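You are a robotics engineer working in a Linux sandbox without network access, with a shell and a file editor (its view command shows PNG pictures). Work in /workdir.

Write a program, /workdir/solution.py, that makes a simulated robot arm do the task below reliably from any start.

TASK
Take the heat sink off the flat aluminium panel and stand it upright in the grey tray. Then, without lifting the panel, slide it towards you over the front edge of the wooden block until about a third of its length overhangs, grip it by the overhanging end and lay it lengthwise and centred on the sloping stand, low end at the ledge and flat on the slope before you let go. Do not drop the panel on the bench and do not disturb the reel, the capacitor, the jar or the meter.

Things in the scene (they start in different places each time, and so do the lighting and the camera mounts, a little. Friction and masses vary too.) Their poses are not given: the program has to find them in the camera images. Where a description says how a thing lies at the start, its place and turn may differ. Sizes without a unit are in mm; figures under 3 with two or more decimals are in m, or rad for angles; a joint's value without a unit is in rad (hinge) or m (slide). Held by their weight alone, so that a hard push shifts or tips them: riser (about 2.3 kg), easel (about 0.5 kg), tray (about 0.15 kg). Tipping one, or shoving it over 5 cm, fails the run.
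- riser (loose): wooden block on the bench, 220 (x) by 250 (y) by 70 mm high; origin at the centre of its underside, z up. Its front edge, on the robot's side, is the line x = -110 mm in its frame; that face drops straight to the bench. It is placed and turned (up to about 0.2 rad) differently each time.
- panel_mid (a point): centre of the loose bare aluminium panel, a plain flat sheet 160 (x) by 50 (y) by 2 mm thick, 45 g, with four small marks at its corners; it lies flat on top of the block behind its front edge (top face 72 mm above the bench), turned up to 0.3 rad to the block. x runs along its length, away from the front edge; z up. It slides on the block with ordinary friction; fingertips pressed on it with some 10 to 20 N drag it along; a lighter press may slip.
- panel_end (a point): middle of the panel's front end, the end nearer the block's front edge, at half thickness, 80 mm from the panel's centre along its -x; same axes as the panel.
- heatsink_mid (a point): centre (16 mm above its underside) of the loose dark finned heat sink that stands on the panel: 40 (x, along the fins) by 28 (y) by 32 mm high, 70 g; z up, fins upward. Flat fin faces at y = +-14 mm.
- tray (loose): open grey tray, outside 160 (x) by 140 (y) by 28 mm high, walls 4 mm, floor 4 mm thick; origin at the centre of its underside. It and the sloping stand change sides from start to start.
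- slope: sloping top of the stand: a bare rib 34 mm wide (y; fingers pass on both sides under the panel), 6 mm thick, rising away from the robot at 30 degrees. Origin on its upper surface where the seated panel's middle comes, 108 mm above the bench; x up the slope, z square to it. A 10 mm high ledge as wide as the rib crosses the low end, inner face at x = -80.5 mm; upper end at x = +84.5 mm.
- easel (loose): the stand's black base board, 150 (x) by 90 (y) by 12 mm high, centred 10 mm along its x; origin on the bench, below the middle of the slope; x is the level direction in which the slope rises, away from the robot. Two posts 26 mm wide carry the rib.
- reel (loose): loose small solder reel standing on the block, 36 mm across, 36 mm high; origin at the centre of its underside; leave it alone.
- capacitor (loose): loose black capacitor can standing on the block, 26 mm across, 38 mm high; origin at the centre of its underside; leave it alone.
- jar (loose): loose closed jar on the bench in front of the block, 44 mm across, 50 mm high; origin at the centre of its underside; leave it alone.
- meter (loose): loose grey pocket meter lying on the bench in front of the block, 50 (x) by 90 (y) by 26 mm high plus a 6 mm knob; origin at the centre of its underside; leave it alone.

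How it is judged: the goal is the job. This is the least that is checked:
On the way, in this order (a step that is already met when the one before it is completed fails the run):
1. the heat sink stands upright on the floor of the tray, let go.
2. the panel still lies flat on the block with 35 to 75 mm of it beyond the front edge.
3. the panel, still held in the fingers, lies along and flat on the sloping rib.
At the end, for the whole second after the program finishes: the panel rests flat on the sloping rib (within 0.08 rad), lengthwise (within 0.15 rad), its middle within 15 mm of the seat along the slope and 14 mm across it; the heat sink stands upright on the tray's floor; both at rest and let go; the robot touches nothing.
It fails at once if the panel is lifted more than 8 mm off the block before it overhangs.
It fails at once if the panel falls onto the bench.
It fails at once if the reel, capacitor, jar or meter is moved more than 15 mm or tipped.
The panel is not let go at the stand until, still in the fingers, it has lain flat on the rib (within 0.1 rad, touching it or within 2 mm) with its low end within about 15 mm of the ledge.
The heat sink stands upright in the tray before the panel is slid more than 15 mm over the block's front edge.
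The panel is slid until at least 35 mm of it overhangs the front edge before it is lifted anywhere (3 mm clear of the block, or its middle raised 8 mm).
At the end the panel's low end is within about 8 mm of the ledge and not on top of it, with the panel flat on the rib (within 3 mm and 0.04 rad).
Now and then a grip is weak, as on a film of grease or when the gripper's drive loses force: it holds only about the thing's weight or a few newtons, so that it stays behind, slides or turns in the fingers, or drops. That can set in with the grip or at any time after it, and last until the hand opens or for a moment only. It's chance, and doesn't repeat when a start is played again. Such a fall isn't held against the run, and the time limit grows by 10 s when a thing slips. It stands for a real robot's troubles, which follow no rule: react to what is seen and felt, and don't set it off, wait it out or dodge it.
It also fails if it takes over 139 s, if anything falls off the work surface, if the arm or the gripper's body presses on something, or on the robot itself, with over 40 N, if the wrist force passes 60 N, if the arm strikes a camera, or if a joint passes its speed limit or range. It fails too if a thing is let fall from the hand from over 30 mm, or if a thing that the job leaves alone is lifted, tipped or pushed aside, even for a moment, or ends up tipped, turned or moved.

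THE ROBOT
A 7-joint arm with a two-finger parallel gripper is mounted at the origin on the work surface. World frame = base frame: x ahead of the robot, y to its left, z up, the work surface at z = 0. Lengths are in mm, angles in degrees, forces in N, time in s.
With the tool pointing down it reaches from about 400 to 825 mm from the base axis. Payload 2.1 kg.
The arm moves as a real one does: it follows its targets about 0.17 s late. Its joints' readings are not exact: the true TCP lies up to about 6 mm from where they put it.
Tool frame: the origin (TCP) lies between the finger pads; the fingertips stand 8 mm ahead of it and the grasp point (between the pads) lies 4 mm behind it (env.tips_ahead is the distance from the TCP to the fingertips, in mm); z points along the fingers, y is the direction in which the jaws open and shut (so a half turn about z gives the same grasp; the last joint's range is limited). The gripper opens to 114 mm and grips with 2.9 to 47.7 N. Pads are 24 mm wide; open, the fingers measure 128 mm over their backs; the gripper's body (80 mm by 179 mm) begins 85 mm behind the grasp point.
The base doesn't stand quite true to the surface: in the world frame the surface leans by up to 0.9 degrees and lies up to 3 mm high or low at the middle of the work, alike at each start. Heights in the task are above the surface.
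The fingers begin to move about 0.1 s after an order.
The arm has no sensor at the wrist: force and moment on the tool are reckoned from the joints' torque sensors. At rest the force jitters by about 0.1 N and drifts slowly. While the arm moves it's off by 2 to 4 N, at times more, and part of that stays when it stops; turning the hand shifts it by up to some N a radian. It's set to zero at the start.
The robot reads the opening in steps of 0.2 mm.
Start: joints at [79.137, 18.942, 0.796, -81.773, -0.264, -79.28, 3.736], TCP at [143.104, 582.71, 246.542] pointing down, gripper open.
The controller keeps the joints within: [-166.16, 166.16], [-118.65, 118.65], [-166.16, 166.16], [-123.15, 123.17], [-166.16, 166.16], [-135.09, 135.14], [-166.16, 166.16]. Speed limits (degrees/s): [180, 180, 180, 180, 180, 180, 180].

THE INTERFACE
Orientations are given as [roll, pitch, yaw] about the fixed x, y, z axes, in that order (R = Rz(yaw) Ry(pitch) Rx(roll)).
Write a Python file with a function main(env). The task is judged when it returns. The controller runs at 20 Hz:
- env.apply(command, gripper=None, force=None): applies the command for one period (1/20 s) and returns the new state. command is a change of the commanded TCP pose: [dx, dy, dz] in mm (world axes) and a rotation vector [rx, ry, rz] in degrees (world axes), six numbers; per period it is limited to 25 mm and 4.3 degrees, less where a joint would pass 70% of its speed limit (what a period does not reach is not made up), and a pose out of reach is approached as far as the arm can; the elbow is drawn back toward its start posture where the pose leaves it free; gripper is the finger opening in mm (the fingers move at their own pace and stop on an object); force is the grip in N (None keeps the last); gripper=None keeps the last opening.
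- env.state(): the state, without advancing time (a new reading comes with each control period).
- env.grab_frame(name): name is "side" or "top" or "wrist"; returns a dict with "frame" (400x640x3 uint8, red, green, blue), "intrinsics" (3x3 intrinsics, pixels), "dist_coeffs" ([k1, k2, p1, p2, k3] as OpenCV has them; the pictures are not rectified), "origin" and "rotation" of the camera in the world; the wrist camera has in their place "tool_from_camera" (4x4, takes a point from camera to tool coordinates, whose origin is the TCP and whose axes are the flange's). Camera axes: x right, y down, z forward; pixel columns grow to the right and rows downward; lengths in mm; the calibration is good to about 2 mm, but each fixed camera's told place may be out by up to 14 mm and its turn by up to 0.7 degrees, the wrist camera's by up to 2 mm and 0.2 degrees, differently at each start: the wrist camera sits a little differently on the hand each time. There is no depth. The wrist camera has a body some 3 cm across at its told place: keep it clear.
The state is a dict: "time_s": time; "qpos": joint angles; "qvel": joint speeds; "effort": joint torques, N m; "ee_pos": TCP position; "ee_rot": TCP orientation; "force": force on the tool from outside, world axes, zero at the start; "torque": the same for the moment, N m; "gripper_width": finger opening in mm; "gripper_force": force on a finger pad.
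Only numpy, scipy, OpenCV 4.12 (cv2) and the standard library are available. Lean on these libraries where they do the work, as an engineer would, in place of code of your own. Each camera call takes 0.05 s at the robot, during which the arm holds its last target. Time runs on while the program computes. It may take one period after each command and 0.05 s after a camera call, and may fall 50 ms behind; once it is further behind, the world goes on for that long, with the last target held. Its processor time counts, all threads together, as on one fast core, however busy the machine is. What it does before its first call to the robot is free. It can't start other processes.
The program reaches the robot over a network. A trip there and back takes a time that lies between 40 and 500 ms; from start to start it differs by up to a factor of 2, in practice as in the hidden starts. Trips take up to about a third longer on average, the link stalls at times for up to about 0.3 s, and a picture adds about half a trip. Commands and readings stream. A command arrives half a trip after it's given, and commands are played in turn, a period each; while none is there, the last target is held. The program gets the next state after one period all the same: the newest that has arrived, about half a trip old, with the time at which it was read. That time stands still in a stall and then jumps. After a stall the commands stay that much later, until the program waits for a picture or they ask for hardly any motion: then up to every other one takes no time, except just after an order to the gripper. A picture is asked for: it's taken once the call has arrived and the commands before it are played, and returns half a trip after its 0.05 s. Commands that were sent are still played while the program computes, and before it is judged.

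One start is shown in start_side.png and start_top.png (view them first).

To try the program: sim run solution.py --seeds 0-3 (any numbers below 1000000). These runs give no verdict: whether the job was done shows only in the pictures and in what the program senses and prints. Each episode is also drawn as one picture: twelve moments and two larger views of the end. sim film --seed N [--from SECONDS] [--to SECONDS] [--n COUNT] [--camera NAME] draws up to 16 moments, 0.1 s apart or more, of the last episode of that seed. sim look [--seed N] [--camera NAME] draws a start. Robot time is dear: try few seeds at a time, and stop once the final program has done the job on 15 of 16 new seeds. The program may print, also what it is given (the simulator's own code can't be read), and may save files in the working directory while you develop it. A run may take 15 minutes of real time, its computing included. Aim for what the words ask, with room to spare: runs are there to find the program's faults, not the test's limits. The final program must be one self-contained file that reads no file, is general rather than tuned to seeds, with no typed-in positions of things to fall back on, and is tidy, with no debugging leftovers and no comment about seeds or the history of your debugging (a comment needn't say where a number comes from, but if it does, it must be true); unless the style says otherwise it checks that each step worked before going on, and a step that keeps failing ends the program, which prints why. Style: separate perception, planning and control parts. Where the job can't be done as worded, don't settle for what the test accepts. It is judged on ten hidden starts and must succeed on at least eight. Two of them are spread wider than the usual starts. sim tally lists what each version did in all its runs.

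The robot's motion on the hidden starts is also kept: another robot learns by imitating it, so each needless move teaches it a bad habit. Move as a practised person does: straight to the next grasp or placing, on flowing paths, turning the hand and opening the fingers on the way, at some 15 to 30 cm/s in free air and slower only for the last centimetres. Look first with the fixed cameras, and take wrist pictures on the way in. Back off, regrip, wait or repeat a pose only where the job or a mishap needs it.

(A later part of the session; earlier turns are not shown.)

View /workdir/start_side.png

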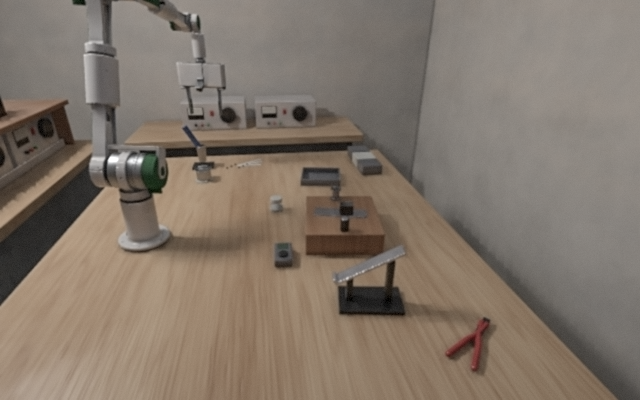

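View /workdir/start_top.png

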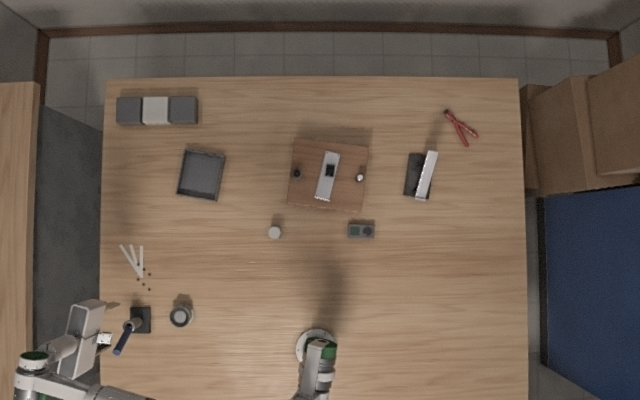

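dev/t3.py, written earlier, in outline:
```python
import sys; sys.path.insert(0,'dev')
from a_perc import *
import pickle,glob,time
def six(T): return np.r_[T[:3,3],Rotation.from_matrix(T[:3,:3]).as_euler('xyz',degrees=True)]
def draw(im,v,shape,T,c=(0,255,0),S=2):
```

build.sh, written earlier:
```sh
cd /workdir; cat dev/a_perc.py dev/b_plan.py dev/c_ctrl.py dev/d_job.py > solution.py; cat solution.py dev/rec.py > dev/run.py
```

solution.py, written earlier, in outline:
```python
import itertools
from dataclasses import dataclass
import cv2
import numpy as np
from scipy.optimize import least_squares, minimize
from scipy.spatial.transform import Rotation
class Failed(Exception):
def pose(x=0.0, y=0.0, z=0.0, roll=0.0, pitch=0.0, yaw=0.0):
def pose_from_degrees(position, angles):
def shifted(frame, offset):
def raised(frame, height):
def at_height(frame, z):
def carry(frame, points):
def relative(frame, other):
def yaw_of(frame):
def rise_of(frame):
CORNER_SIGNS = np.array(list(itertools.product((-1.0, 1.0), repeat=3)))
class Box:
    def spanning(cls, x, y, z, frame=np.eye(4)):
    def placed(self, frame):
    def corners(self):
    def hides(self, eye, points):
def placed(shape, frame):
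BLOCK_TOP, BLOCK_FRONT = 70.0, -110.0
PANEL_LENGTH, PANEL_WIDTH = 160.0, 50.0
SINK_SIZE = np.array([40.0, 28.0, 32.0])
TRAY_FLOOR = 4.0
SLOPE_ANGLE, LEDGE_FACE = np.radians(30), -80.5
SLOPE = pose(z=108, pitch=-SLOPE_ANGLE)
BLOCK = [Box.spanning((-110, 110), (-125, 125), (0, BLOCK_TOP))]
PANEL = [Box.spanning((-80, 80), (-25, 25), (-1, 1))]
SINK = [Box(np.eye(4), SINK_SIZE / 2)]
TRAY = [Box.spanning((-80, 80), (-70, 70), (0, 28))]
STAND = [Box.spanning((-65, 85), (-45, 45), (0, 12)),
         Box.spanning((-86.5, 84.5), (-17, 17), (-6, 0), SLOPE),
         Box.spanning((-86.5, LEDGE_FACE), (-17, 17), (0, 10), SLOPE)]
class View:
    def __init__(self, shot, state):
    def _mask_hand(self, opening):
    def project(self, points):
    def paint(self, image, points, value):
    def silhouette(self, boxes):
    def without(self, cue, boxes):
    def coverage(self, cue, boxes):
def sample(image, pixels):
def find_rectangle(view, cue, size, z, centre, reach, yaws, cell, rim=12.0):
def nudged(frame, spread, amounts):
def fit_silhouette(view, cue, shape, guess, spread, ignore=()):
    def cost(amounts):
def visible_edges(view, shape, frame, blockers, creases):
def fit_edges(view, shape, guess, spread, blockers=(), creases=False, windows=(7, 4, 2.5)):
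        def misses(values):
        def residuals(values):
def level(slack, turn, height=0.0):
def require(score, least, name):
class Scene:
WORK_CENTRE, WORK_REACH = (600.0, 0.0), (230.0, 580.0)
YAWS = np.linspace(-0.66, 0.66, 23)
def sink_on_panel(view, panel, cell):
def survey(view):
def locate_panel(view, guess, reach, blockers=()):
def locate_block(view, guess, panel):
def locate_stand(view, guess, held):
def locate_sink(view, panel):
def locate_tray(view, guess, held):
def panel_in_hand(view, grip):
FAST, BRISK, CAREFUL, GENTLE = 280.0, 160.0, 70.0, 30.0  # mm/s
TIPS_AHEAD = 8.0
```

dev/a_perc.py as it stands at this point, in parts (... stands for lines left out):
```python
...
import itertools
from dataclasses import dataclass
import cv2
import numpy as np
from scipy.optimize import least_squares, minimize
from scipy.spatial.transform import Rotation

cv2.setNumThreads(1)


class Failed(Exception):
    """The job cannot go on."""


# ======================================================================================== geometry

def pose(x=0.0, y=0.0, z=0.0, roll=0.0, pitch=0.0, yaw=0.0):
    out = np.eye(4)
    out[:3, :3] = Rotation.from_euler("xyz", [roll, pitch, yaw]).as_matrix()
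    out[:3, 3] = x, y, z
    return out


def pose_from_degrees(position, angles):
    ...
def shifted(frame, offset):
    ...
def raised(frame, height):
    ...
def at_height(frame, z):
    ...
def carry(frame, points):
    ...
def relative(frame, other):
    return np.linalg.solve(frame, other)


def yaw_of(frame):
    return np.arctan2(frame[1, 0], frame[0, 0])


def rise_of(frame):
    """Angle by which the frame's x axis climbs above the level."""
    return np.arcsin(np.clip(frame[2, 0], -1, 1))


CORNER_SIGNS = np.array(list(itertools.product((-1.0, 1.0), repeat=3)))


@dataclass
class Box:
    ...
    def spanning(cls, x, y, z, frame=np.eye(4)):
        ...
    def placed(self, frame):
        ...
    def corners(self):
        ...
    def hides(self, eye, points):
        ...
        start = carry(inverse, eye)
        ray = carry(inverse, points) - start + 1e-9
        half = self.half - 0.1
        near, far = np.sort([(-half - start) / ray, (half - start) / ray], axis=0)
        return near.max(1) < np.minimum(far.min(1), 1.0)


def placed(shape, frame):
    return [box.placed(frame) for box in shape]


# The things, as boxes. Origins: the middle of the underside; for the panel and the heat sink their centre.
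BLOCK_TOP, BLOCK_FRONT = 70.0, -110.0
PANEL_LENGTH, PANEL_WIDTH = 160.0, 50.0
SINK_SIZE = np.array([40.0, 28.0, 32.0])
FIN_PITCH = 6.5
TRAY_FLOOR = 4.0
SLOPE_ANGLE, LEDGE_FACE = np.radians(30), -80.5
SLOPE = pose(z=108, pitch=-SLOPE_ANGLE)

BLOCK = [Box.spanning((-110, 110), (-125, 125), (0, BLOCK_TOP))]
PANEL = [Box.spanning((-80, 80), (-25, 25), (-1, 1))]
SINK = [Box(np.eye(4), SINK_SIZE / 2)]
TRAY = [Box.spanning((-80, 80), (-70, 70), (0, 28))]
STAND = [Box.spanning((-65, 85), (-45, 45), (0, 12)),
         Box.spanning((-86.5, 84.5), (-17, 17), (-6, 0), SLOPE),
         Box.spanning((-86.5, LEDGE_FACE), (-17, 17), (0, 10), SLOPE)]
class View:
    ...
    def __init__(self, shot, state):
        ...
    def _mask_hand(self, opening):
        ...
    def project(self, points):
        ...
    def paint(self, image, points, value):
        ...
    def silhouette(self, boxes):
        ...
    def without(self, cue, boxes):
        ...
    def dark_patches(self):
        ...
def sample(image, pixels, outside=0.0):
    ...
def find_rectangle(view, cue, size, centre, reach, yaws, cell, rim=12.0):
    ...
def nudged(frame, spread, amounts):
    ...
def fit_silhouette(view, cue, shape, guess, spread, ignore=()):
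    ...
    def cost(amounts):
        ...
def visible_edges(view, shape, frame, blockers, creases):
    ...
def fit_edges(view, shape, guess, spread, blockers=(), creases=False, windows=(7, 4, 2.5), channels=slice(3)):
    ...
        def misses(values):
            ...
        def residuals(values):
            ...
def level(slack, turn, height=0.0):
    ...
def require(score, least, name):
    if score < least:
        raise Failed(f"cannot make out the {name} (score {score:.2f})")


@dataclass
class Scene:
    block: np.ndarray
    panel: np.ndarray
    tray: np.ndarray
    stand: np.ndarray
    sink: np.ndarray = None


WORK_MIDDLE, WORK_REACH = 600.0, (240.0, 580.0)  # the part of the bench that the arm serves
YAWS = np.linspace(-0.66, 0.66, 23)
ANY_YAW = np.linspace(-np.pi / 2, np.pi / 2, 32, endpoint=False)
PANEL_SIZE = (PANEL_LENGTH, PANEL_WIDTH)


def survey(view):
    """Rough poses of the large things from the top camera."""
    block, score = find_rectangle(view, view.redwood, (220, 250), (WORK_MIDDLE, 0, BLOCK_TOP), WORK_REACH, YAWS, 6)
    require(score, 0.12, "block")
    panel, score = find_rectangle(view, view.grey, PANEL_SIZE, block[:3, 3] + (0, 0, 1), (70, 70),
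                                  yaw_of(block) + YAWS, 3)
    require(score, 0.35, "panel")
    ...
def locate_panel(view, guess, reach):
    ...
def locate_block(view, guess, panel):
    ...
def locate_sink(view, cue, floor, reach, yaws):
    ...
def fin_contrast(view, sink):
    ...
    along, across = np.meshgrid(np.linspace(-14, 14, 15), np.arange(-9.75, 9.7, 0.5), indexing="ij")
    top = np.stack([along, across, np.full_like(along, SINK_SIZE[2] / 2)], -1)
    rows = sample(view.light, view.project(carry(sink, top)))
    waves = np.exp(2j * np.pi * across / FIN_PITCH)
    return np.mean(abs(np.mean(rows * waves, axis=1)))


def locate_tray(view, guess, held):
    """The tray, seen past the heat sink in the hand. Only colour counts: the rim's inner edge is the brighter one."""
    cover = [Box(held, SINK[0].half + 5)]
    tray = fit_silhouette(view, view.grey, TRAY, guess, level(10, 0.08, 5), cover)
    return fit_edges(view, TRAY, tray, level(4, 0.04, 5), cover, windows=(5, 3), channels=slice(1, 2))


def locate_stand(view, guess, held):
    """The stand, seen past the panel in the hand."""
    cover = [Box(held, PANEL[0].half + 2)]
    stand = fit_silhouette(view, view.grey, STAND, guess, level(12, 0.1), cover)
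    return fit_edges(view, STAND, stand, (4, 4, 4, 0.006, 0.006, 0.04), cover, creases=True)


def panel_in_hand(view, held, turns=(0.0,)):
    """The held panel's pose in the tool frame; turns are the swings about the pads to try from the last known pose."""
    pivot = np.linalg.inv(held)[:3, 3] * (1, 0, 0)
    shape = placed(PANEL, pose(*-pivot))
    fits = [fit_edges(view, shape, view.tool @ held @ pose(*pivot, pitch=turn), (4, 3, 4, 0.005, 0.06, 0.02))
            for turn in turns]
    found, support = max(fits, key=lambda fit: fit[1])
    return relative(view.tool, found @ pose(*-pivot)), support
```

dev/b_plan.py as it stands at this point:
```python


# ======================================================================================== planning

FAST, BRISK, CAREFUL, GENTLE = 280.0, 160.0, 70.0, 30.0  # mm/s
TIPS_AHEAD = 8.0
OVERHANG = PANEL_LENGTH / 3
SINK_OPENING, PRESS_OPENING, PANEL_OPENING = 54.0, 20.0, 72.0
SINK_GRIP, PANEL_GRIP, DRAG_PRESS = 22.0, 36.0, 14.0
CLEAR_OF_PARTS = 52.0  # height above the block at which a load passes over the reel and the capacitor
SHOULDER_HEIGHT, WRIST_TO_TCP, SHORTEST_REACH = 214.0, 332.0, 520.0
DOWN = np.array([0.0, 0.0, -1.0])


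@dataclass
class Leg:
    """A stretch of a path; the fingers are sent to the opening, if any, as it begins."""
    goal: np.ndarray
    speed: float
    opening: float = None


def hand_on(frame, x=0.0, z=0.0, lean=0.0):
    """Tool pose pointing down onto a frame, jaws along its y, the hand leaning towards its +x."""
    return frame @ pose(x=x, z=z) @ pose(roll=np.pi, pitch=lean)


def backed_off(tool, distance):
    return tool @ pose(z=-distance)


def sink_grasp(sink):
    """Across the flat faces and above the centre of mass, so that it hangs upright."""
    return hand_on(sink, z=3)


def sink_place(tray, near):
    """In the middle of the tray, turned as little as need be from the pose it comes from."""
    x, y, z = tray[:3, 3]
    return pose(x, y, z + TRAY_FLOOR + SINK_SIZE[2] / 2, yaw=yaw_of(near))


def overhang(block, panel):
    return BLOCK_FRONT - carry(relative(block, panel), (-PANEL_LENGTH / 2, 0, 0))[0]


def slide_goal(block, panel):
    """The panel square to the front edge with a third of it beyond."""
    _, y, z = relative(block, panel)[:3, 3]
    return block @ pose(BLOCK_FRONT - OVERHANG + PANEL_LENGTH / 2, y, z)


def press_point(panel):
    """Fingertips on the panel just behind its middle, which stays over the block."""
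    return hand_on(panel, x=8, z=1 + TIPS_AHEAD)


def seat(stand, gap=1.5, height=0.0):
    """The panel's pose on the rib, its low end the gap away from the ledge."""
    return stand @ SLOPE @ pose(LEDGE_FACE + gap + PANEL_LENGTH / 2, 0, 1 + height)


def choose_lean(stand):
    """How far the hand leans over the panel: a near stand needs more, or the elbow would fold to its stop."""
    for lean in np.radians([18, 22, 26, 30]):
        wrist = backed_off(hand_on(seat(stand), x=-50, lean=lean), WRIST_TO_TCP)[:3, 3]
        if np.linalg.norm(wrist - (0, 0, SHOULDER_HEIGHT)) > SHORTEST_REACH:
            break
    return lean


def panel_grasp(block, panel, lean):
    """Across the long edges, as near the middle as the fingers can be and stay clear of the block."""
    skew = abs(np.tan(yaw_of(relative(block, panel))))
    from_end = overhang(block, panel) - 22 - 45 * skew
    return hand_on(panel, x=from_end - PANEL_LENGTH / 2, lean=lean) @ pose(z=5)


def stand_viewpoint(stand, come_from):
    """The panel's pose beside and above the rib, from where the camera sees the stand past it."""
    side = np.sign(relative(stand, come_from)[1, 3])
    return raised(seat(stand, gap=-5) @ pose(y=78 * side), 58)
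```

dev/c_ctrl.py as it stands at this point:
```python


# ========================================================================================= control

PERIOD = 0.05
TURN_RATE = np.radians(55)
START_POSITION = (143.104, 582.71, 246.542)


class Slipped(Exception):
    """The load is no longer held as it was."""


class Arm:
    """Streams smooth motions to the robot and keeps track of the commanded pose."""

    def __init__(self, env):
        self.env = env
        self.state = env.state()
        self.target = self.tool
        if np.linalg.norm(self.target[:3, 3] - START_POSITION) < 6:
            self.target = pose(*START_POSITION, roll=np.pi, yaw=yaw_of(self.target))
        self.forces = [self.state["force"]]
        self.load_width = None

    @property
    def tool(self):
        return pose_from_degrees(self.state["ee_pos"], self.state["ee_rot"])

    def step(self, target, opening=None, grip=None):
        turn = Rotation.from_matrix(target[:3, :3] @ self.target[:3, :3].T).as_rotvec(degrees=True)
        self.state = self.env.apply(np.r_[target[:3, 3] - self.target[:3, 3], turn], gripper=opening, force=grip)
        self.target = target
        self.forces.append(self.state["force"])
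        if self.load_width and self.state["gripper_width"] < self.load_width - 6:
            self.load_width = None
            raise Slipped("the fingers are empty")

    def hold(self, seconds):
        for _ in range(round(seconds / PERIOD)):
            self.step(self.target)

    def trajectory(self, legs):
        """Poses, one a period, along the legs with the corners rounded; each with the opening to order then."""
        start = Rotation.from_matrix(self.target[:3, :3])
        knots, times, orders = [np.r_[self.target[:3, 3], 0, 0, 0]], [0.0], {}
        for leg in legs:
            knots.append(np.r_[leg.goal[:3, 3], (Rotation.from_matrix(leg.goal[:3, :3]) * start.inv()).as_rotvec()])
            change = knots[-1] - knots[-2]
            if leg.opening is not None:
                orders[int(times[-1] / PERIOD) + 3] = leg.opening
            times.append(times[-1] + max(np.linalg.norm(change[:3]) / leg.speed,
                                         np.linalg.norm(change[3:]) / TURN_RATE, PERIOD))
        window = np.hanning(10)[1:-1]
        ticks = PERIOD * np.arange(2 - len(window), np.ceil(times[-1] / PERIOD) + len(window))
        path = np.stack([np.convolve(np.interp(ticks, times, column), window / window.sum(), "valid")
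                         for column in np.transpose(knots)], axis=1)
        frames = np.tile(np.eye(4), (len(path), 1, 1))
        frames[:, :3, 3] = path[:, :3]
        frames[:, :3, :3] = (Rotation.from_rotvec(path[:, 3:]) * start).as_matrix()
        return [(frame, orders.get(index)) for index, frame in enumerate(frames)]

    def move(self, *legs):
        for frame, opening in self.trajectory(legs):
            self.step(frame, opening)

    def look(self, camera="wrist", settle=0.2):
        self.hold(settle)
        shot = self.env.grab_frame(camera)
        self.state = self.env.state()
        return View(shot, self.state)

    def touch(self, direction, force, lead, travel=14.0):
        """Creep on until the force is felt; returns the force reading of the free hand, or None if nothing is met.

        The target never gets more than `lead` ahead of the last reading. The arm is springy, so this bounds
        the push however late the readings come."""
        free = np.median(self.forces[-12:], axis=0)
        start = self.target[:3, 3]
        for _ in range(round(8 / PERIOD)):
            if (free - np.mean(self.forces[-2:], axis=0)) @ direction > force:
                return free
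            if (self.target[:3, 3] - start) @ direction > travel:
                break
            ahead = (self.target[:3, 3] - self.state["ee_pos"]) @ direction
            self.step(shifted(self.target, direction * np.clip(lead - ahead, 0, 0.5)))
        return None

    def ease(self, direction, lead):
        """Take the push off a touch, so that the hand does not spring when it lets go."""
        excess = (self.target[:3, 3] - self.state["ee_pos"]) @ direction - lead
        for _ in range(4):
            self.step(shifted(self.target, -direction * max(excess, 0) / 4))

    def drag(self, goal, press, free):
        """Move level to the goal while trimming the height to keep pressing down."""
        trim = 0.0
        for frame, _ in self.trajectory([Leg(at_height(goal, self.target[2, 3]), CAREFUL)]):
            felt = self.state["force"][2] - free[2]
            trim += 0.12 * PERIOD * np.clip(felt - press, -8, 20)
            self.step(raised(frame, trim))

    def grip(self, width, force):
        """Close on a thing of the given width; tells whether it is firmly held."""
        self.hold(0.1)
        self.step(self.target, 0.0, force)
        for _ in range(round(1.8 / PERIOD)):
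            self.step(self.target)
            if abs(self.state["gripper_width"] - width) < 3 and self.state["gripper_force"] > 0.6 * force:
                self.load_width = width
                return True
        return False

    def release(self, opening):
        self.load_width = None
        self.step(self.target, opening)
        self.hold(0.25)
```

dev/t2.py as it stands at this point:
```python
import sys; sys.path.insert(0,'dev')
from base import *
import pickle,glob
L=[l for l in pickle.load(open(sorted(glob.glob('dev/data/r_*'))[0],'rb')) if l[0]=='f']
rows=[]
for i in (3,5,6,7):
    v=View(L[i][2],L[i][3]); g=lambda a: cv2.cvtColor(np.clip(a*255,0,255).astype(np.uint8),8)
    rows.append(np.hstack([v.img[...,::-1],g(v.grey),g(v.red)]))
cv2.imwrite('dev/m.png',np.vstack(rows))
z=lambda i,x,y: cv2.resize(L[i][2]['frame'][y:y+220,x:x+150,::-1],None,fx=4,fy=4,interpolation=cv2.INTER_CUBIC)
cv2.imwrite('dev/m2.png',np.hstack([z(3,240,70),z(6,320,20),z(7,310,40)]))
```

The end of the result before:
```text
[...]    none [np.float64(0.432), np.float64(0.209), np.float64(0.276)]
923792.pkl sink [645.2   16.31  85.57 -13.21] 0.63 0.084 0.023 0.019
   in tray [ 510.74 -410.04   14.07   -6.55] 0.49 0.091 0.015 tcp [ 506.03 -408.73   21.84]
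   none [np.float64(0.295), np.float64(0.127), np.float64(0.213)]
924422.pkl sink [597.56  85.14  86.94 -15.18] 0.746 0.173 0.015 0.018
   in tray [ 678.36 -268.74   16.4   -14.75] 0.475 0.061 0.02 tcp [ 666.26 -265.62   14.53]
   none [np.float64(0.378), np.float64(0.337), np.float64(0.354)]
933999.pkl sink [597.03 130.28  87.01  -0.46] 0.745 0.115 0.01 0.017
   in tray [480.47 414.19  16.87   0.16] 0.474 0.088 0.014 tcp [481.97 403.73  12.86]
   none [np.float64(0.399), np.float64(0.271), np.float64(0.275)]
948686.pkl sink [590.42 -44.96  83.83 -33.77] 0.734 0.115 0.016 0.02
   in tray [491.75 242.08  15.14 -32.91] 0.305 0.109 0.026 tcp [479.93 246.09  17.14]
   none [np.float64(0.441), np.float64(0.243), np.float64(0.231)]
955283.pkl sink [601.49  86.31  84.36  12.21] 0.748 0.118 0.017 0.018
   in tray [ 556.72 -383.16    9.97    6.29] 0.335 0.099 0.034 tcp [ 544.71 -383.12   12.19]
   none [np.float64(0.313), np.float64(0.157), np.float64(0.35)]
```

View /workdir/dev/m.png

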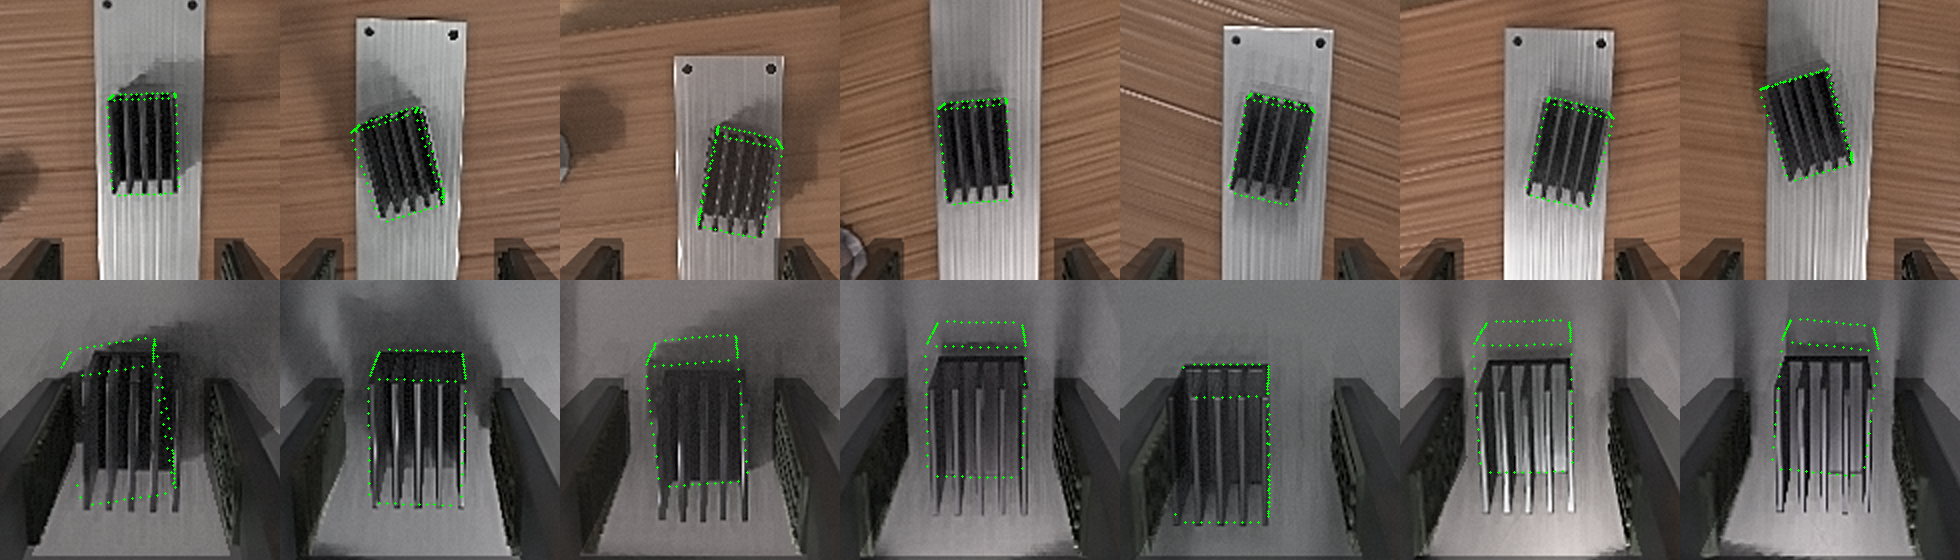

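```bash
cd /workdir; python3 - <<'E'
s=open('dev/a_perc.py').read()
s=s.replace('''class Failed(Exception):
    """The job cannot go on."""
''','''class Failed(Exception):
    """The job cannot go on."""


class Mishap(Exception):
    """A step went wrong in a way that may be put right."""
''')
s=s.replace('''def rise_of(frame):
    """Angle by which the frame's x axis climbs above the level."""
    return np.arcsin(np.clip(frame[2, 0], -1, 1))
''','''def dip_of(frame):
    """Angle by which the frame's x axis is turned down about its y axis."""
    return np.arctan2(-frame[2, 0], frame[2, 2])
''')
s=s.replace('''def placed(shape, frame):
    return [box.placed(frame) for box in shape]
''','''def placed(shape, frame):
    return [box.placed(frame) for box in shape]


def is_over(point, shape, frame, margin=0.0):
    """Whether a point lies within the footprint of a level, box-shaped thing."""
    local = carry(np.linalg.inv(frame), point)
    return bool(np.all(abs(local[:2]) < shape[0].half[:2] + margin))
''')
s=s.replace('''    sink: np.ndarray = None

''','''    sink: np.ndarray = None

    def floor_under(self, point):
        """Height of the surface on which a thing at this place would stand."""
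        if is_over(point, PANEL, self.panel):
            return self.panel[2, 3] + 1
        if is_over(point, BLOCK, self.block):
            return self.panel[2, 3] - 1
        if is_over(point, TRAY, self.tray):
            return self.tray[2, 3] + TRAY_FLOOR
        return self.panel[2, 3] - 1 - BLOCK_TOP

''')
s=s.replace("PANEL_SIZE = (PANEL_LENGTH, PANEL_WIDTH)\n","PANEL_SIZE = (PANEL_LENGTH, PANEL_WIDTH)\nCLEAR_FINS = 0.04  # least stripe contrast that counts as fins\nGOOD_FIT = 0.7  # least edge support that counts as the panel\n")
s=s.replace("def locate_tray",'''def search_sink(view, scene, around):
    """The heat sink wherever it stands upright near a point, or None."""
    best, best_fins = None, CLEAR_FINS
    top = scene.panel[2, 3]
    for z in (top, top - BLOCK_TOP):
        cue = view.dark_patches()
        for _ in range(4):
            sink, score = locate_sink(view, cue, np.r_[around[:2], z], (130, 150), ANY_YAW[::2])
            cue = view.without(cue, [Box(sink, SINK[0].half + 4)])
            floor = scene.floor_under(sink[:3, 3])
            if score < 0.2 or abs(floor - z) > 20:
                continue
            sink, _ = locate_sink(view, view.dark_patches(), np.r_[sink[:2, 3], floor], (8, 8), ANY_YAW)
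            if fin_contrast(view, sink) > best_fins:
                best, best_fins = sink, fin_contrast(view, sink)
    return best


def search_panel(view, scene, around):
    """The panel wherever it lies about level near a point, on the block or the bench, or None."""
    grey = view.without(view.grey, placed(STAND, scene.stand) + placed(TRAY, scene.tray))
    fits = []
    for z in (scene.panel[2, 3], scene.panel[2, 3] - BLOCK_TOP):
        found, _ = find_rectangle(view, grey, PANEL_SIZE, np.r_[around[:2], z], (150, 190), ANY_YAW, 3)
        fits.append(fit_edges(view, PANEL, found, (5, 5, 6, 0.005, 0.03, 0.06), windows=(9, 5, 3, 2.5)))
    panel, support = max(fits, key=lambda fit: fit[1])
    return panel if support > GOOD_FIT else None


def locate_tray''')
s=s[:s.index("def panel_in_hand")]+'''def refine_stand(view, stand, panel):
    """The stand from what shows of it around the panel lying on it."""
    cover = [Box(panel, PANEL[0].half + 0.8)]
    return fit_edges(view, STAND, stand, (2, 2, 1, 0, 0, 0.01), cover, windows=(6, 3))[0]


def panel_on_rib(view, seated):
    """The panel lying near its seat."""
    return fit_edges(view, PANEL, seated, (6, 6, 3, 0.005, 0.02, 0.06), windows=(14, 7, 4, 2.5))


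def panel_in_hand(view, guesses):
    """The held panel's pose in the tool frame, from the first of the guesses that fits well, or else the best."""
    best = None, -1.0
    for guess in guesses:
        found, support = fit_edges(view, PANEL, view.tool @ guess, (5, 3, 5, 0.005, 0.06, 0.02), windows=(9, 4, 2.5))
        if support > best[1]:
            best = relative(view.tool, found), support
        if support > 0.92:
            break
    return best


def swung(held):
    """The poses that a panel can take by swinging down about the pads, the unchanged one first."""
    return [pose(z=-4) @ pose(z=drop, pitch=-turn) @ pose(z=4) @ held
            for drop in (0, 6) for turn in np.radians(np.arange(0, 125, 6))]
'''
open('dev/a_perc.py','w').write(s)
E
cat > dev/b_plan.py <<'E'


# ======================================================================================== planning

FAST, BRISK, CAREFUL, GENTLE = 280.0, 170.0, 80.0, 30.0  # mm/s
TIPS_AHEAD, PADS_BEHIND = 8.0, 4.0
OVERHANG = PANEL_LENGTH / 3
SINK_OPENING, PRESS_OPENING, PANEL_OPENING = 54.0, 20.0, 72.0
SINK_GRIP, PANEL_GRIP, LOOSE_GRIP, DRAG_PRESS = 22.0, 36.0, 4.0, 14.0
OVER_PARTS = 56.0  # height above the block that clears the reel and the capacitor
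OVER_STAND = 172.0  # height above the bench that clears the stand
FINGER_ROOM = 22.0  # from the block's face to the middle of the fingers
SHOULDER_HEIGHT, WRIST_TO_TCP, SHORTEST_REACH = 214.0, 332.0, 520.0
DOWN = np.array([0.0, 0.0, -1.0])


@dataclass
class Leg:
    """A stretch of a path; the fingers are sent to the opening, if any, as it begins."""
    goal: np.ndarray
    speed: float
    opening: float = None


def hand_on(frame, x=0.0, z=0.0, lean=0.0):
    """Tool pose pointing down onto a frame, jaws along its y, the hand leaning towards its +x."""
    return frame @ pose(x=x, z=z) @ pose(roll=np.pi, pitch=lean)


def backed_off(tool, distance):
    return tool @ pose(z=-distance)


def levelled(frame):
    return pose(*frame[:3, 3], yaw=yaw_of(frame))


def across(start, goal, height, opening=None):
    """Legs that rise to a height, if need be, and cross over to above the goal."""
    rise = [Leg(at_height(start, height), FAST if height - start[2, 3] > 80 else BRISK)] if start[2, 3] < height - 8 else []
    return rise + [Leg(at_height(goal, height), FAST, opening)]


def overview(point, height):
    """Tool pose from which the camera sees the surroundings of a point ahead of the fingers."""
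    yaw = np.arctan2(point[1], point[0]) / 2
    place = point[:2] - 70 * np.array([np.cos(yaw), np.sin(yaw)])
    place *= max(1.0, 390 / np.linalg.norm(place))
    return hand_on(pose(*place, height, yaw=yaw))


def sink_grasp(sink):
    """Across the flat faces and above the centre of mass, so that it hangs upright."""
    return hand_on(sink, z=4)


def sink_place(scene):
    """In the middle of the tray, or a little further from the block if the hand needs the room."""
    side = relative(scene.block, scene.tray)[1, 3]
    x, y, z = scene.tray[:3, 3] + scene.block[:3, 1] * np.sign(side) * np.clip(245 - abs(side), 0, 18)
    return pose(x, y, z + TRAY_FLOOR + SINK_SIZE[2] / 2, yaw=np.clip(yaw_of(scene.sink), -0.6, 0.6))


def overhang(block, panel):
    return BLOCK_FRONT - carry(relative(block, panel), (-PANEL_LENGTH / 2, 0, 0))[0]


def can_be_gripped(block, panel):
    on_block = relative(block, panel)
    return 45 < overhang(block, panel) < 68 and abs(yaw_of(on_block)) < 0.2 and abs(on_block[1, 3]) < 55


def slide_goal(block, panel, beyond=OVERHANG):
    """The panel square to the front edge and that far beyond it."""
    _, y, z = relative(block, panel)[:3, 3]
    return block @ pose(BLOCK_FRONT - beyond + PANEL_LENGTH / 2, np.clip(y, -35, 35), z)


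def press_point(panel):
    """Fingertips on the panel just behind its middle, which stays over the block."""
    return hand_on(panel, x=8, z=1 + TIPS_AHEAD)


def seat(stand, gap=0.0, height=0.0):
    """The panel's pose along the rib, its low end the gap away from the ledge."""
    return stand @ SLOPE @ pose(LEDGE_FACE + gap + PANEL_LENGTH / 2, 0, 1 + height)


def seat_error(stand, panel):
    """How the panel misses its seat, in words, or None if it lies there well."""
    error = relative(seat(stand), panel)
    gap, aside, height = error[:3, 3]
    if -4 < gap < 5.5 and abs(aside) < 6 and abs(height) < 4.5 and abs(dip_of(error)) < 0.04 and abs(yaw_of(error)) < 0.07:
        return None
    return (f"{gap:.1f} mm from the ledge, {aside:.1f} aside, {height:.1f} high, "
            f"tilted {dip_of(error):.2f}, turned {yaw_of(error):.2f}")


def choose_lean(stand):
    """How far the hand leans over the panel: a near stand needs more, or the elbow would fold to its stop."""
    for lean in np.radians([18, 22, 26, 30]):
        wrist = backed_off(hand_on(seat(stand), x=-50, lean=lean), WRIST_TO_TCP)[:3, 3]
        if np.linalg.norm(wrist - (0, 0, SHOULDER_HEIGHT)) > SHORTEST_REACH:
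            break
    return lean


def end_grasp(panel, from_end, lean):
    """Across the panel's long edges, that far from its front end."""
    return hand_on(panel, x=from_end - PANEL_LENGTH / 2, lean=lean) @ pose(z=PADS_BEHIND)


def overhang_grasp(block, panel, lean):
    """As near the panel's middle as the fingers can be and stay clear of the block."""
    skew = abs(np.tan(yaw_of(relative(block, panel))))
    return end_grasp(panel, overhang(block, panel) - FINGER_ROOM - 45 * skew, lean)


def stand_viewpoint(stand, block):
    """The panel's pose beside and above the rib, from where the camera sees the stand past it."""
    side = np.sign(relative(stand, block)[1, 3])
    return raised(seat(stand, gap=-5) @ pose(y=78 * side), 58)


def laying_path(stand, held):
    """Legs that bring the low end down inside the ledge and the panel onto the rib."""
    stages = (12, 36, BRISK), (7, 9, CAREFUL), (2, 1, GENTLE)
    return [Leg(seat(stand, gap, height) @ np.linalg.inv(held), speed) for gap, height, speed in stages]


def unfolding_arc(goal, held, lean):
    """Tool poses that swing a drooping panel level again about its far end, which rests where the goal has it."""
    pads = carry(np.linalg.inv(held), (0, 0, -PADS_BEHIND))
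    hand = hand_on(goal, lean=lean)
    droop = max(dip_of(hand @ held), 0.0)
    arc = []
    for angle in np.linspace(droop, 0, 2 + int(droop / 0.2)):
        panel = goal @ pose(x=PANEL_LENGTH / 2, pitch=angle) @ pose(x=-PANEL_LENGTH / 2)
        arc.append(backed_off(shifted(hand, carry(panel, pads) - hand[:3, 3]), -PADS_BEHIND))
    return arc
E
cat > dev/c_ctrl.py <<'E'


# ========================================================================================= control

PERIOD = 0.05
TURN_RATE = np.radians(55)
STIFFNESS = 5.0  # N/mm with which the arm pushes when it is held back from its target
START_POSITION = (143.104, 582.71, 246.542)  # the arm's stated start, from which its commands count


class Arm:
    """Streams smooth motions to the robot and keeps track of the commanded pose."""

    def __init__(self, env):
        self.env = env
        self.state = env.state()
        self.target = self.tool
        if np.linalg.norm(self.target[:3, 3] - START_POSITION) < 6:
            self.target = pose(*START_POSITION, roll=np.pi, yaw=yaw_of(self.target))
        self.forces = [self.state["force"]]
        self.free_force = self.state["force"]
        self.load_width = None

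    @property
    def tool(self):
        return pose_from_degrees(self.state["ee_pos"], self.state["ee_rot"])

    def step(self, target, opening=None, grip=None):
        turn = Rotation.from_matrix(target[:3, :3] @ self.target[:3, :3].T).as_rotvec(degrees=True)
        self.state = self.env.apply(np.r_[target[:3, 3] - self.target[:3, 3], turn], gripper=opening, force=grip)
        self.target = target
        self.forces.append(self.state["force"])
        self._check_load()

    def _check_load(self):
        if self.load_width and self.state["gripper_width"] < self.load_width - 6:
            self.load_width = None
            raise Mishap("it has slipped out of the fingers")

    def hold(self, seconds):
        for _ in range(round(seconds / PERIOD)):
            self.step(self.target)

    def trajectory(self, legs):
        """Poses, one a period, along the legs with the corners rounded; each with the opening to order then."""
        start = Rotation.from_matrix(self.target[:3, :3])
        knots, times, orders = [np.r_[self.target[:3, 3], 0, 0, 0]], [0.0], {}
        for leg in legs:
            knots.append(np.r_[leg.goal[:3, 3], (Rotation.from_matrix(leg.goal[:3, :3]) * start.inv()).as_rotvec()])
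            change = knots[-1] - knots[-2]
            if leg.opening is not None:
                orders[int(times[-1] / PERIOD) + 3] = leg.opening
            times.append(times[-1] + max(np.linalg.norm(change[:3]) / leg.speed,
                                         np.linalg.norm(change[3:]) / TURN_RATE, PERIOD))
        window = np.hanning(10)[1:-1]
        ticks = PERIOD * np.arange(2 - len(window), np.ceil(times[-1] / PERIOD) + len(window))
        path = np.stack([np.convolve(np.interp(ticks, times, column), window / window.sum(), "valid")
                         for column in np.transpose(knots)], axis=1)
        frames = np.tile(np.eye(4), (len(path), 1, 1))
        frames[:, :3, 3] = path[:, :3]
        frames[:, :3, :3] = (Rotation.from_rotvec(path[:, 3:]) * start).as_matrix()
        return [(frame, orders.get(index)) for index, frame in enumerate(frames)]

    def move(self, *legs):
        for frame, opening in self.trajectory(legs):
            self.step(frame, opening)

    def look(self, camera="wrist", settle=0.2):
        self.hold(settle)
        shot = self.env.grab_frame(camera)
        self.state = self.env.state()
        self._check_load()
        at_rest = np.abs(self.state["qvel"]).max() < 2
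        if at_rest and np.linalg.norm(self.target[:3, 3] - self.state["ee_pos"]) > 12:
            self.target = self.tool  # the goal was out of reach, and what is not reached is not made up
        return View(shot, self.state)

    def push(self, direction):
        """The force with which the hand pushes that way, counted from the start of the last touch."""
        return (self.free_force - np.mean(self.forces[-2:], axis=0)) @ direction

    def lead(self, direction):
        return (self.target[:3, 3] - self.state["ee_pos"]) @ direction

    def touch(self, direction, force, lead, travel):
        """Creep on until the force is felt; tells whether it was.

        The target never gets more than `lead` ahead of the last reading. The arm is springy, so this bounds
        the push however late the readings come."""
        self.free_force = np.median(self.forces[-12:], axis=0)
        start = self.target[:3, 3]
        for _ in range(round(6 / PERIOD)):
            if self.push(direction) > force and self.lead(direction) < 15:
                return True
            if (self.target[:3, 3] - start) @ direction > travel:
                break
            self.step(shifted(self.target, direction * np.clip(lead - self.lead(direction), 0, 0.5)))
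        return False

    def ease(self, direction):
        """Take the push off a touch, so that the hand does not spring when it lets go."""
        back = max(min(self.lead(direction), 4.0) - 0.5, (self.push(direction) - 3) / STIFFNESS, 0.0)
        for _ in range(3):
            self.step(shifted(self.target, -direction * back / 3))

    def drag(self, goal, press):
        """Move level to the goal while trimming the height to keep pressing down."""
        trim = 0.0
        for frame, _ in self.trajectory([Leg(at_height(goal, self.target[2, 3]), CAREFUL)]):
            trim += 0.6 * PERIOD * np.clip(self.push(DOWN) - press, -8, 20) / STIFFNESS
            self.step(raised(frame, trim))
        self.hold(0.1)

    def grip(self, width, force):
        """Close on a thing of the given width, and once more if the grip has no force."""
        self.hold(0.1)
        for _ in range(2):
            self.step(self.target, 0.0, force)
            for _ in range(round(1.7 / PERIOD)):
                self.step(self.target)
                fits = abs(self.state["gripper_width"] - width) < 2.5
                if fits and self.grips_with(force):
                    self.load_width = width
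                    return
            self.release(width + 20)
            if not fits:
                break
        raise Mishap("the fingers did not get a firm hold")

    def grips_with(self, force):
        return self.state["gripper_force"] > 0.5 * force

    def loosen(self, force):
        self.step(self.target, 0.0, force)

    def release(self, opening):
        self.load_width = None
        self.step(self.target, opening, SINK_GRIP)
        self.hold(0.25)
E
cat > dev/d_job.py <<'E'


# ============================================================================================= job

ATTEMPTS = 4


class Job:
    """The steps of the task, each checked before the next."""

    def __init__(self, env):
        self.arm = Arm(env)
        self.scene = survey(self.arm.look("top", settle=0))
        self.lean = choose_lean(self.scene.stand)
        self.held = None  # the load's pose in the tool frame

    def report(self, text):
        print(f"{self.arm.state['time_s']:5.1f} s  {text}")

    def run(self):
        self.inspect_block()
        self.persist("heat sink", self.move_sink, self.recover_sink)
        self.persist("panel", self.move_panel, self.recover_panel)

    def persist(self, name, step, recover):
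        """Do a step; after a mishap, recover (which may finish the step) and do it again."""
        trouble = None
        for _ in range(ATTEMPTS):
            try:
                if not (trouble and recover()):
                    step()
                return
            except Mishap as mishap:
                trouble = f"{name}: {mishap}"
                self.report(trouble)
        raise Failed(f"gave up after {ATTEMPTS} attempts; {trouble}")

    @property
    def block_top(self):
        return self.scene.panel[2, 3] - 1

    @property
    def travel_height(self):
        """Height of the TCP at which the empty fingers pass over the things on the block."""
        return self.block_top + OVER_PARTS + TIPS_AHEAD

    def inspect_block(self):
        """Fix the block, panel and heat sink on the way in, and correct the top camera's error by them."""
        scene = self.scene
        self.arm.move(Leg(hand_on(scene.panel, x=-5, z=95), FAST, SINK_OPENING))
        view = self.arm.look()
        panel, support = locate_panel(view, scene.panel, 40)
        require(support, 0.5, "panel")
        block, support = locate_block(view, shifted(scene.block, panel[:3, 3] - scene.panel[:3, 3]), panel)
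        require(support, 0.25, "block")
        scene.sink, score = locate_sink(view, view.dark_patches(), panel[:3, 3] + (0, 0, 1), (65, 45), ANY_YAW)
        require(score, 0.25, "heat sink")
        error = np.r_[block[:2, 3] - scene.block[:2, 3], panel[2, 3] - scene.panel[2, 3]]
        scene.tray, scene.stand = shifted(scene.tray, error), shifted(scene.stand, error)
        scene.block, scene.panel = block, panel

    def look_around(self, point, opening):
        """Rise and look at the surroundings of the place where a load was lost."""
        height = self.block_top + 140
        self.arm.release(opening)
        self.arm.move(Leg(at_height(self.arm.target, max(self.arm.target[2, 3], height - 60)), BRISK),
                      Leg(overview(point, height), FAST))
        return self.arm.look()

    # ---- heat sink

    def move_sink(self):
        arm, scene = self.arm, self.scene
        grasp = sink_grasp(scene.sink)
        approach = Leg(at_height(grasp, max(grasp[2, 3] + 35, self.travel_height - 10)), BRISK)
        arm.move(approach, Leg(raised(grasp, 25), BRISK), Leg(grasp, CAREFUL))
        arm.grip(SINK_SIZE[1], SINK_GRIP)
        self.held = relative(grasp, at_height(scene.sink, scene.sink[2, 3] + grasp[2, 3] - arm.tool[2, 3]))

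        place = sink_place(scene) @ np.linalg.inv(self.held)
        arm.move(*across(arm.target, place, self.block_top + OVER_PARTS + 22), Leg(raised(place, 55), FAST))
        view = arm.look()
        tray, support = locate_tray(view, scene.tray, view.tool @ self.held)
        require(support, 0.4, "tray")
        scene.tray = tray

        place = sink_place(scene) @ np.linalg.inv(self.held)
        arm.move(Leg(raised(place, 14), BRISK), Leg(raised(place, 1), GENTLE))
        if not arm.touch(DOWN, force=3.0, lead=2.5, travel=14):
            raise Mishap("the tray's floor was not felt")
        arm.ease(DOWN)
        arm.release(SINK_OPENING)
        if fin_contrast(arm.look(settle=0), sink_place(scene)) < CLEAR_FINS:
            raise Mishap("it is not seen upright between the fingers")
        self.report("the heat sink stands in the tray")

    def recover_sink(self):
        """Find the heat sink again; tells whether it already stands in the tray."""
        scene = self.scene
        lost_at = self.arm.tool[:3, 3]
        view = self.look_around(lost_at, SINK_OPENING)
        panel, support = locate_panel(view, scene.panel, 20)
        if support > GOOD_FIT and is_over(lost_at, BLOCK, scene.block):
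            scene.panel = at_height(panel, scene.panel[2, 3])
        sink = search_sink(view, scene, lost_at)
        if sink is None:
            raise Failed("the heat sink was lost and is not standing upright anywhere near")
        scene.sink = sink
        return is_over(sink[:3, 3], TRAY, scene.tray, margin=-15)

    # ---- panel

    def move_panel(self):
        self.take_panel()
        self.sight_stand()
        self.lay_panel()

    def take_panel(self):
        """Slide the panel out until it can be gripped, and lift it."""
        scene = self.scene
        for _ in range(ATTEMPTS):
            if not can_be_gripped(scene.block, scene.panel):
                self.slide_panel()
            self.sight_overhang()
            if can_be_gripped(scene.block, scene.panel) and self.lift_panel():
                return
        raise Failed("the panel could not be slid out and lifted")

    def slide_panel(self):
        arm, scene = self.arm, self.scene
        press = press_point(scene.panel)
        arm.move(*across(arm.target, press, self.travel_height, PRESS_OPENING),
                 Leg(raised(press, 10), BRISK), Leg(raised(press, -0.5), GENTLE))
        if not arm.touch(DOWN, force=6.0, lead=3.6, travel=12):
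            raise Mishap("it was not felt under the fingertips")
        goal = slide_goal(scene.block, scene.panel)
        arm.drag(press_point(goal), DRAG_PRESS)
        scene.panel = goal

    def sight_overhang(self):
        """Measure the panel and the front edge on the way in to the grasp."""
        arm, scene = self.arm, self.scene
        before_grasp = backed_off(overhang_grasp(scene.block, scene.panel, self.lean), 55)
        clear = self.block_top + TIPS_AHEAD + 18
        rise = [Leg(at_height(arm.target, clear), CAREFUL)] if arm.target[2, 3] < clear else []
        arm.move(*rise, Leg(before_grasp, BRISK, PANEL_OPENING))
        view = arm.look()
        panel, support = locate_panel(view, scene.panel, 70)
        if support < GOOD_FIT or abs(panel[2, 3] - scene.panel[2, 3]) > 8:
            raise Mishap("it is not seen at the front edge")
        scene.block, _ = locate_block(view, scene.block, panel)
        scene.panel = panel
        self.report(f"the panel overhangs by {overhang(scene.block, panel):.0f} mm")

    def lift_panel(self):
        """Grip the overhang and lift; a panel that does not come up level is left on the block for another try."""
        arm, scene = self.arm, self.scene
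        grasp = overhang_grasp(scene.block, scene.panel, self.lean)
        arm.move(Leg(backed_off(grasp, 22), BRISK), Leg(grasp, CAREFUL))
        try:
            arm.grip(PANEL_WIDTH, PANEL_GRIP)
            gripped = relative(arm.tool, scene.panel)
            arm.move(Leg(raised(grasp, OVER_PARTS + 2), BRISK))
            self.held, support = panel_in_hand(arm.look(settle=0), [gripped])
            if support > GOOD_FIT and abs(dip_of(relative(gripped, self.held))) < 0.06 and arm.grips_with(PANEL_GRIP):
                return True
            self.report("panel: the grip is weak, setting it down again")
            arm.loosen(LOOSE_GRIP)
            arm.move(Leg(raised(grasp, 1), CAREFUL))
        except Mishap as mishap:
            self.report(f"panel: {mishap}")
        arm.release(PANEL_OPENING)
        return False

    def sight_stand(self):
        """Carry the panel to beside the rib and measure both there."""
        arm, scene = self.arm, self.scene
        arm.move(Leg(stand_viewpoint(scene.stand, scene.block) @ np.linalg.inv(self.held), FAST))
        view = arm.look()
        held, support = panel_in_hand(view, swung(self.held)[:3])
        if support < GOOD_FIT or abs(dip_of(relative(self.held, held))) > 0.15:
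            raise Mishap("it has turned in the fingers")
        self.held = held
        stand, support = locate_stand(view, scene.stand, view.tool @ held)
        require(support, 0.45, "stand")
        scene.stand = stand

    def lay_panel(self):
        """Lay the panel on the rib, let go once it is seen and felt to lie well, and see that it stays."""
        arm, scene = self.arm, self.scene
        onto_rib = -seat(scene.stand)[:3, 2]
        for _ in range(3):
            arm.move(*laying_path(scene.stand, self.held))
            felt = arm.touch(onto_rib, force=2.8, lead=2.0, travel=8)
            view = arm.look(settle=0)
            held, support = panel_in_hand(view, [self.held, relative(view.tool, seat(scene.stand, gap=2))])
            if support < GOOD_FIT:
                raise Mishap("it has turned in the fingers")
            pushed_up = relative(self.held, held)[2, 3] > 2.5
            self.held, panel = held, view.tool @ held
            scene.stand = refine_stand(view, scene.stand, panel)
            error = seat_error(scene.stand, panel) if felt or pushed_up else "the rib was not felt"
            if not error:
                break
            self.report(f"panel: laying it again ({error})")
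        else:
            raise Mishap("it would not lie in its seat")
        arm.ease(onto_rib)
        arm.release(PANEL_OPENING)
        arm.move(Leg(backed_off(arm.target, 70), BRISK))
        view = arm.look()
        panel, support = panel_on_rib(view, seat(scene.stand))
        error = relative(seat(refine_stand(view, scene.stand, panel)), panel)
        if support < GOOD_FIT or error[0, 3] > 8 or abs(error[1, 3]) > 10:
            raise Mishap("it has not stayed in its seat")
        self.report(f"the panel lies on the stand, {error[0, 3]:.1f} mm from the ledge and {error[1, 3]:.1f} mm aside")

    def recover_panel(self):
        """Get the panel back onto the block, or lay it again if it is on the rib; tells whether it is laid."""
        arm, scene = self.arm, self.scene
        if arm.load_width:
            self.put_panel_back()
            return False
        lost_at = carry(arm.tool, (45, 0, 0))
        view = self.look_around(lost_at, PANEL_OPENING)
        panel, support = panel_on_rib(view, seat(scene.stand))
        if support > GOOD_FIT:
            grasp = end_grasp(panel, OVERHANG - FINGER_ROOM, self.lean)
            arm.move(Leg(backed_off(grasp, 35), BRISK), Leg(grasp, CAREFUL))
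            arm.grip(PANEL_WIDTH, PANEL_GRIP)
            self.held = relative(arm.tool, panel)
            self.lay_panel()
            return True
        panel = search_panel(view, scene, lost_at)
        if panel is None:
            raise Failed("the panel was lost and is not lying flat anywhere near")
        if panel[2, 3] > self.block_top - BLOCK_TOP / 2:
            scene.panel = at_height(levelled(panel), scene.panel[2, 3])
        else:
            self.fetch_panel(panel)
        return False

    def put_panel_back(self):
        """Return a panel that droops in the fingers to the front edge, swinging it level on the block."""
        arm, scene = self.arm, self.scene
        held, support = panel_in_hand(arm.look(), swung(self.held))
        require(support, 0.55, "panel in the fingers")
        goal = slide_goal(scene.block, scene.panel, beyond=OVERHANG + 4)
        arc = unfolding_arc(goal, held, self.lean)
        lowest = PANEL[0].placed(arm.target @ held).corners()[:, 2].min()
        arm.move(Leg(raised(arm.target, max(self.block_top - BLOCK_TOP + OVER_STAND - lowest, 0)), BRISK),
                 Leg(raised(arc[0], OVER_PARTS + 10), BRISK), Leg(raised(arc[0], 10), BRISK), Leg(arc[0], GENTLE))
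        arm.loosen(LOOSE_GRIP)
        arm.move(*(Leg(raised(frame, -4), CAREFUL) for frame in arc[:-1]), Leg(arc[-1], GENTLE))
        arm.release(PANEL_OPENING)
        scene.panel = goal

    def fetch_panel(self, panel):
        """Pinch a fallen panel's edges with the fingertips on the bench and return it to the front edge."""
        arm, scene = self.arm, self.scene
        pinch = hand_on(levelled(panel), z=TIPS_AHEAD)
        arm.move(Leg(at_height(pinch, arm.target[2, 3]), FAST), Leg(raised(pinch, 16), BRISK), Leg(raised(pinch, 2), GENTLE))
        if not arm.touch(DOWN, force=3.0, lead=2.0, travel=25):
            raise Mishap("the bench was not felt beside it")
        arm.ease(DOWN)
        self.held = relative(pinch, panel)
        arm.grip(PANEL_WIDTH, PANEL_GRIP)
        goal = slide_goal(scene.block, scene.panel)
        place = hand_on(goal, z=TIPS_AHEAD - 1)
        arm.move(*across(arm.target, place, self.block_top - BLOCK_TOP + OVER_STAND + TIPS_AHEAD),
                 Leg(raised(place, 14), BRISK), Leg(raised(place, 1), GENTLE))
        arm.touch(DOWN, force=3.0, lead=2.0, travel=10)
        arm.ease(DOWN)
        arm.release(PANEL_OPENING)
        scene.panel = goal


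def main(env):
    try:
        Job(env).run()
    except Failed as reason:
        print(f"Stopped: {reason}")
E
sh dev/build.sh
cat > dev/t7.py <<'E'
import sys; sys.path.insert(0,'dev'); sys.path.insert(0,'.')
from t3 import six,draw,big,pickle,glob,time
from solution import *
for f in sorted(glob.glob('dev/data/r_*'))[1:8]:
    A=pickle.load(open(f,'rb')); L=[l for l in A if l[0]=='f']; V=[View(l[2],l[3]) for l in L]
    sc=survey(V[0]); p,s=locate_panel(V[1],sc.panel,36); off=p[:3,3]-sc.panel[:3,3]
    h0=np.linalg.inv(end_grasp(pose(),35,np.radians(18)))
    t=time.time(); h,s=panel_in_hand(V[6],swung(h0)[:3]); t=time.time()-t
    st,s2=locate_stand(V[6],shifted(sc.stand,off),V[6].tool@h)
    h2,s3=panel_in_hand(V[7],[h]); P=V[7].tool@h2; st2=refine_stand(V[7],st,P)
    P3,s4=panel_on_rib(V[8],seat(st2)); st3=refine_stand(V[8],st2,P3)
    print(f[-10:],np.round([s,s2,s3,s4,t],2),'\n ',six(relative(seat(st),P)),six(relative(seat(st2),P)),six(relative(seat(st3),P3)), 'bare',panel_on_rib(V[6],seat(st))[1])
print(np.degrees([dip_of(hand_on(pose(),lean=.314)@g) for g in swung(h0)[:21:5]]))
E
python3 dev/t7.py
```

```text
834364.pkl [1.   0.81 0.95 0.94 0.02] 
  [3.13 1.89 2.1  0.28 0.96 0.39] [2.95 0.69 2.28 0.13 0.96 0.13] [ 6.48  0.73  3.55 -0.04  2.86  0.09] bare 0.9508196721311475
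920609.pkl [1.   0.76 0.9  0.95 0.02] 
  [0.9  1.27 0.68 0.2  0.5  0.29] [ 0.91 -0.37  2.79 -0.04  0.5  -0.12] [ 5.26 -0.86  7.25  0.03  3.05 -0.1 ] bare 0.4533333333333333
923792.pkl [0.98 0.87 0.98 0.8  0.01] 
  [ 2.17  2.66  1.92  0.22 -0.04  0.44] [ 4.84  1.11  2.12  0.08 -0.04  0.19] [ 5.36  0.86  7.62  0.1   2.32 -0.  ] bare 0.7205882352941176
924422.pkl [1.   0.79 1.   0.93 0.02] 
  [1.82 2.19 2.02 0.16 0.72 0.37] [1.41 2.47 2.45 0.13 0.72 0.33] [2.92 1.91 5.6  0.04 2.24 0.31] bare 0.3108108108108108
933999.pkl [1.   0.79 1.   0.92 0.02] 
  [ 0.22 -2.55  0.95 -0.21 -0.03  0.07] [ 0.12 -1.83  2.9  -0.25 -0.03  0.01] [ 4.81 -1.72  5.03  0.05  1.09  0.14] bare 0.273972602739726
948686.pkl [0.95 0.78 0.87 0.95 0.02] 
  [ 0.56 -2.59  1.04 -0.17  0.32  0.  ] [ 2.62 -2.29  1.73 -0.36  0.32 -0.33] [ 7.44 -2.41  5.93  0.17  2.42 -0.04] bare 0.28
955283.pkl [1.   0.79 0.97 0.85 0.02] 
  [1.75 2.26 2.46 0.3  0.34 0.08] [ 2.21  1.82  2.15  0.23  0.34 -0.05] [ 5.    1.54  6.27 -0.04  1.27 -0.03] bare 0.4936708860759494
[ -0.01  29.99  59.99  89.99 119.99]
```

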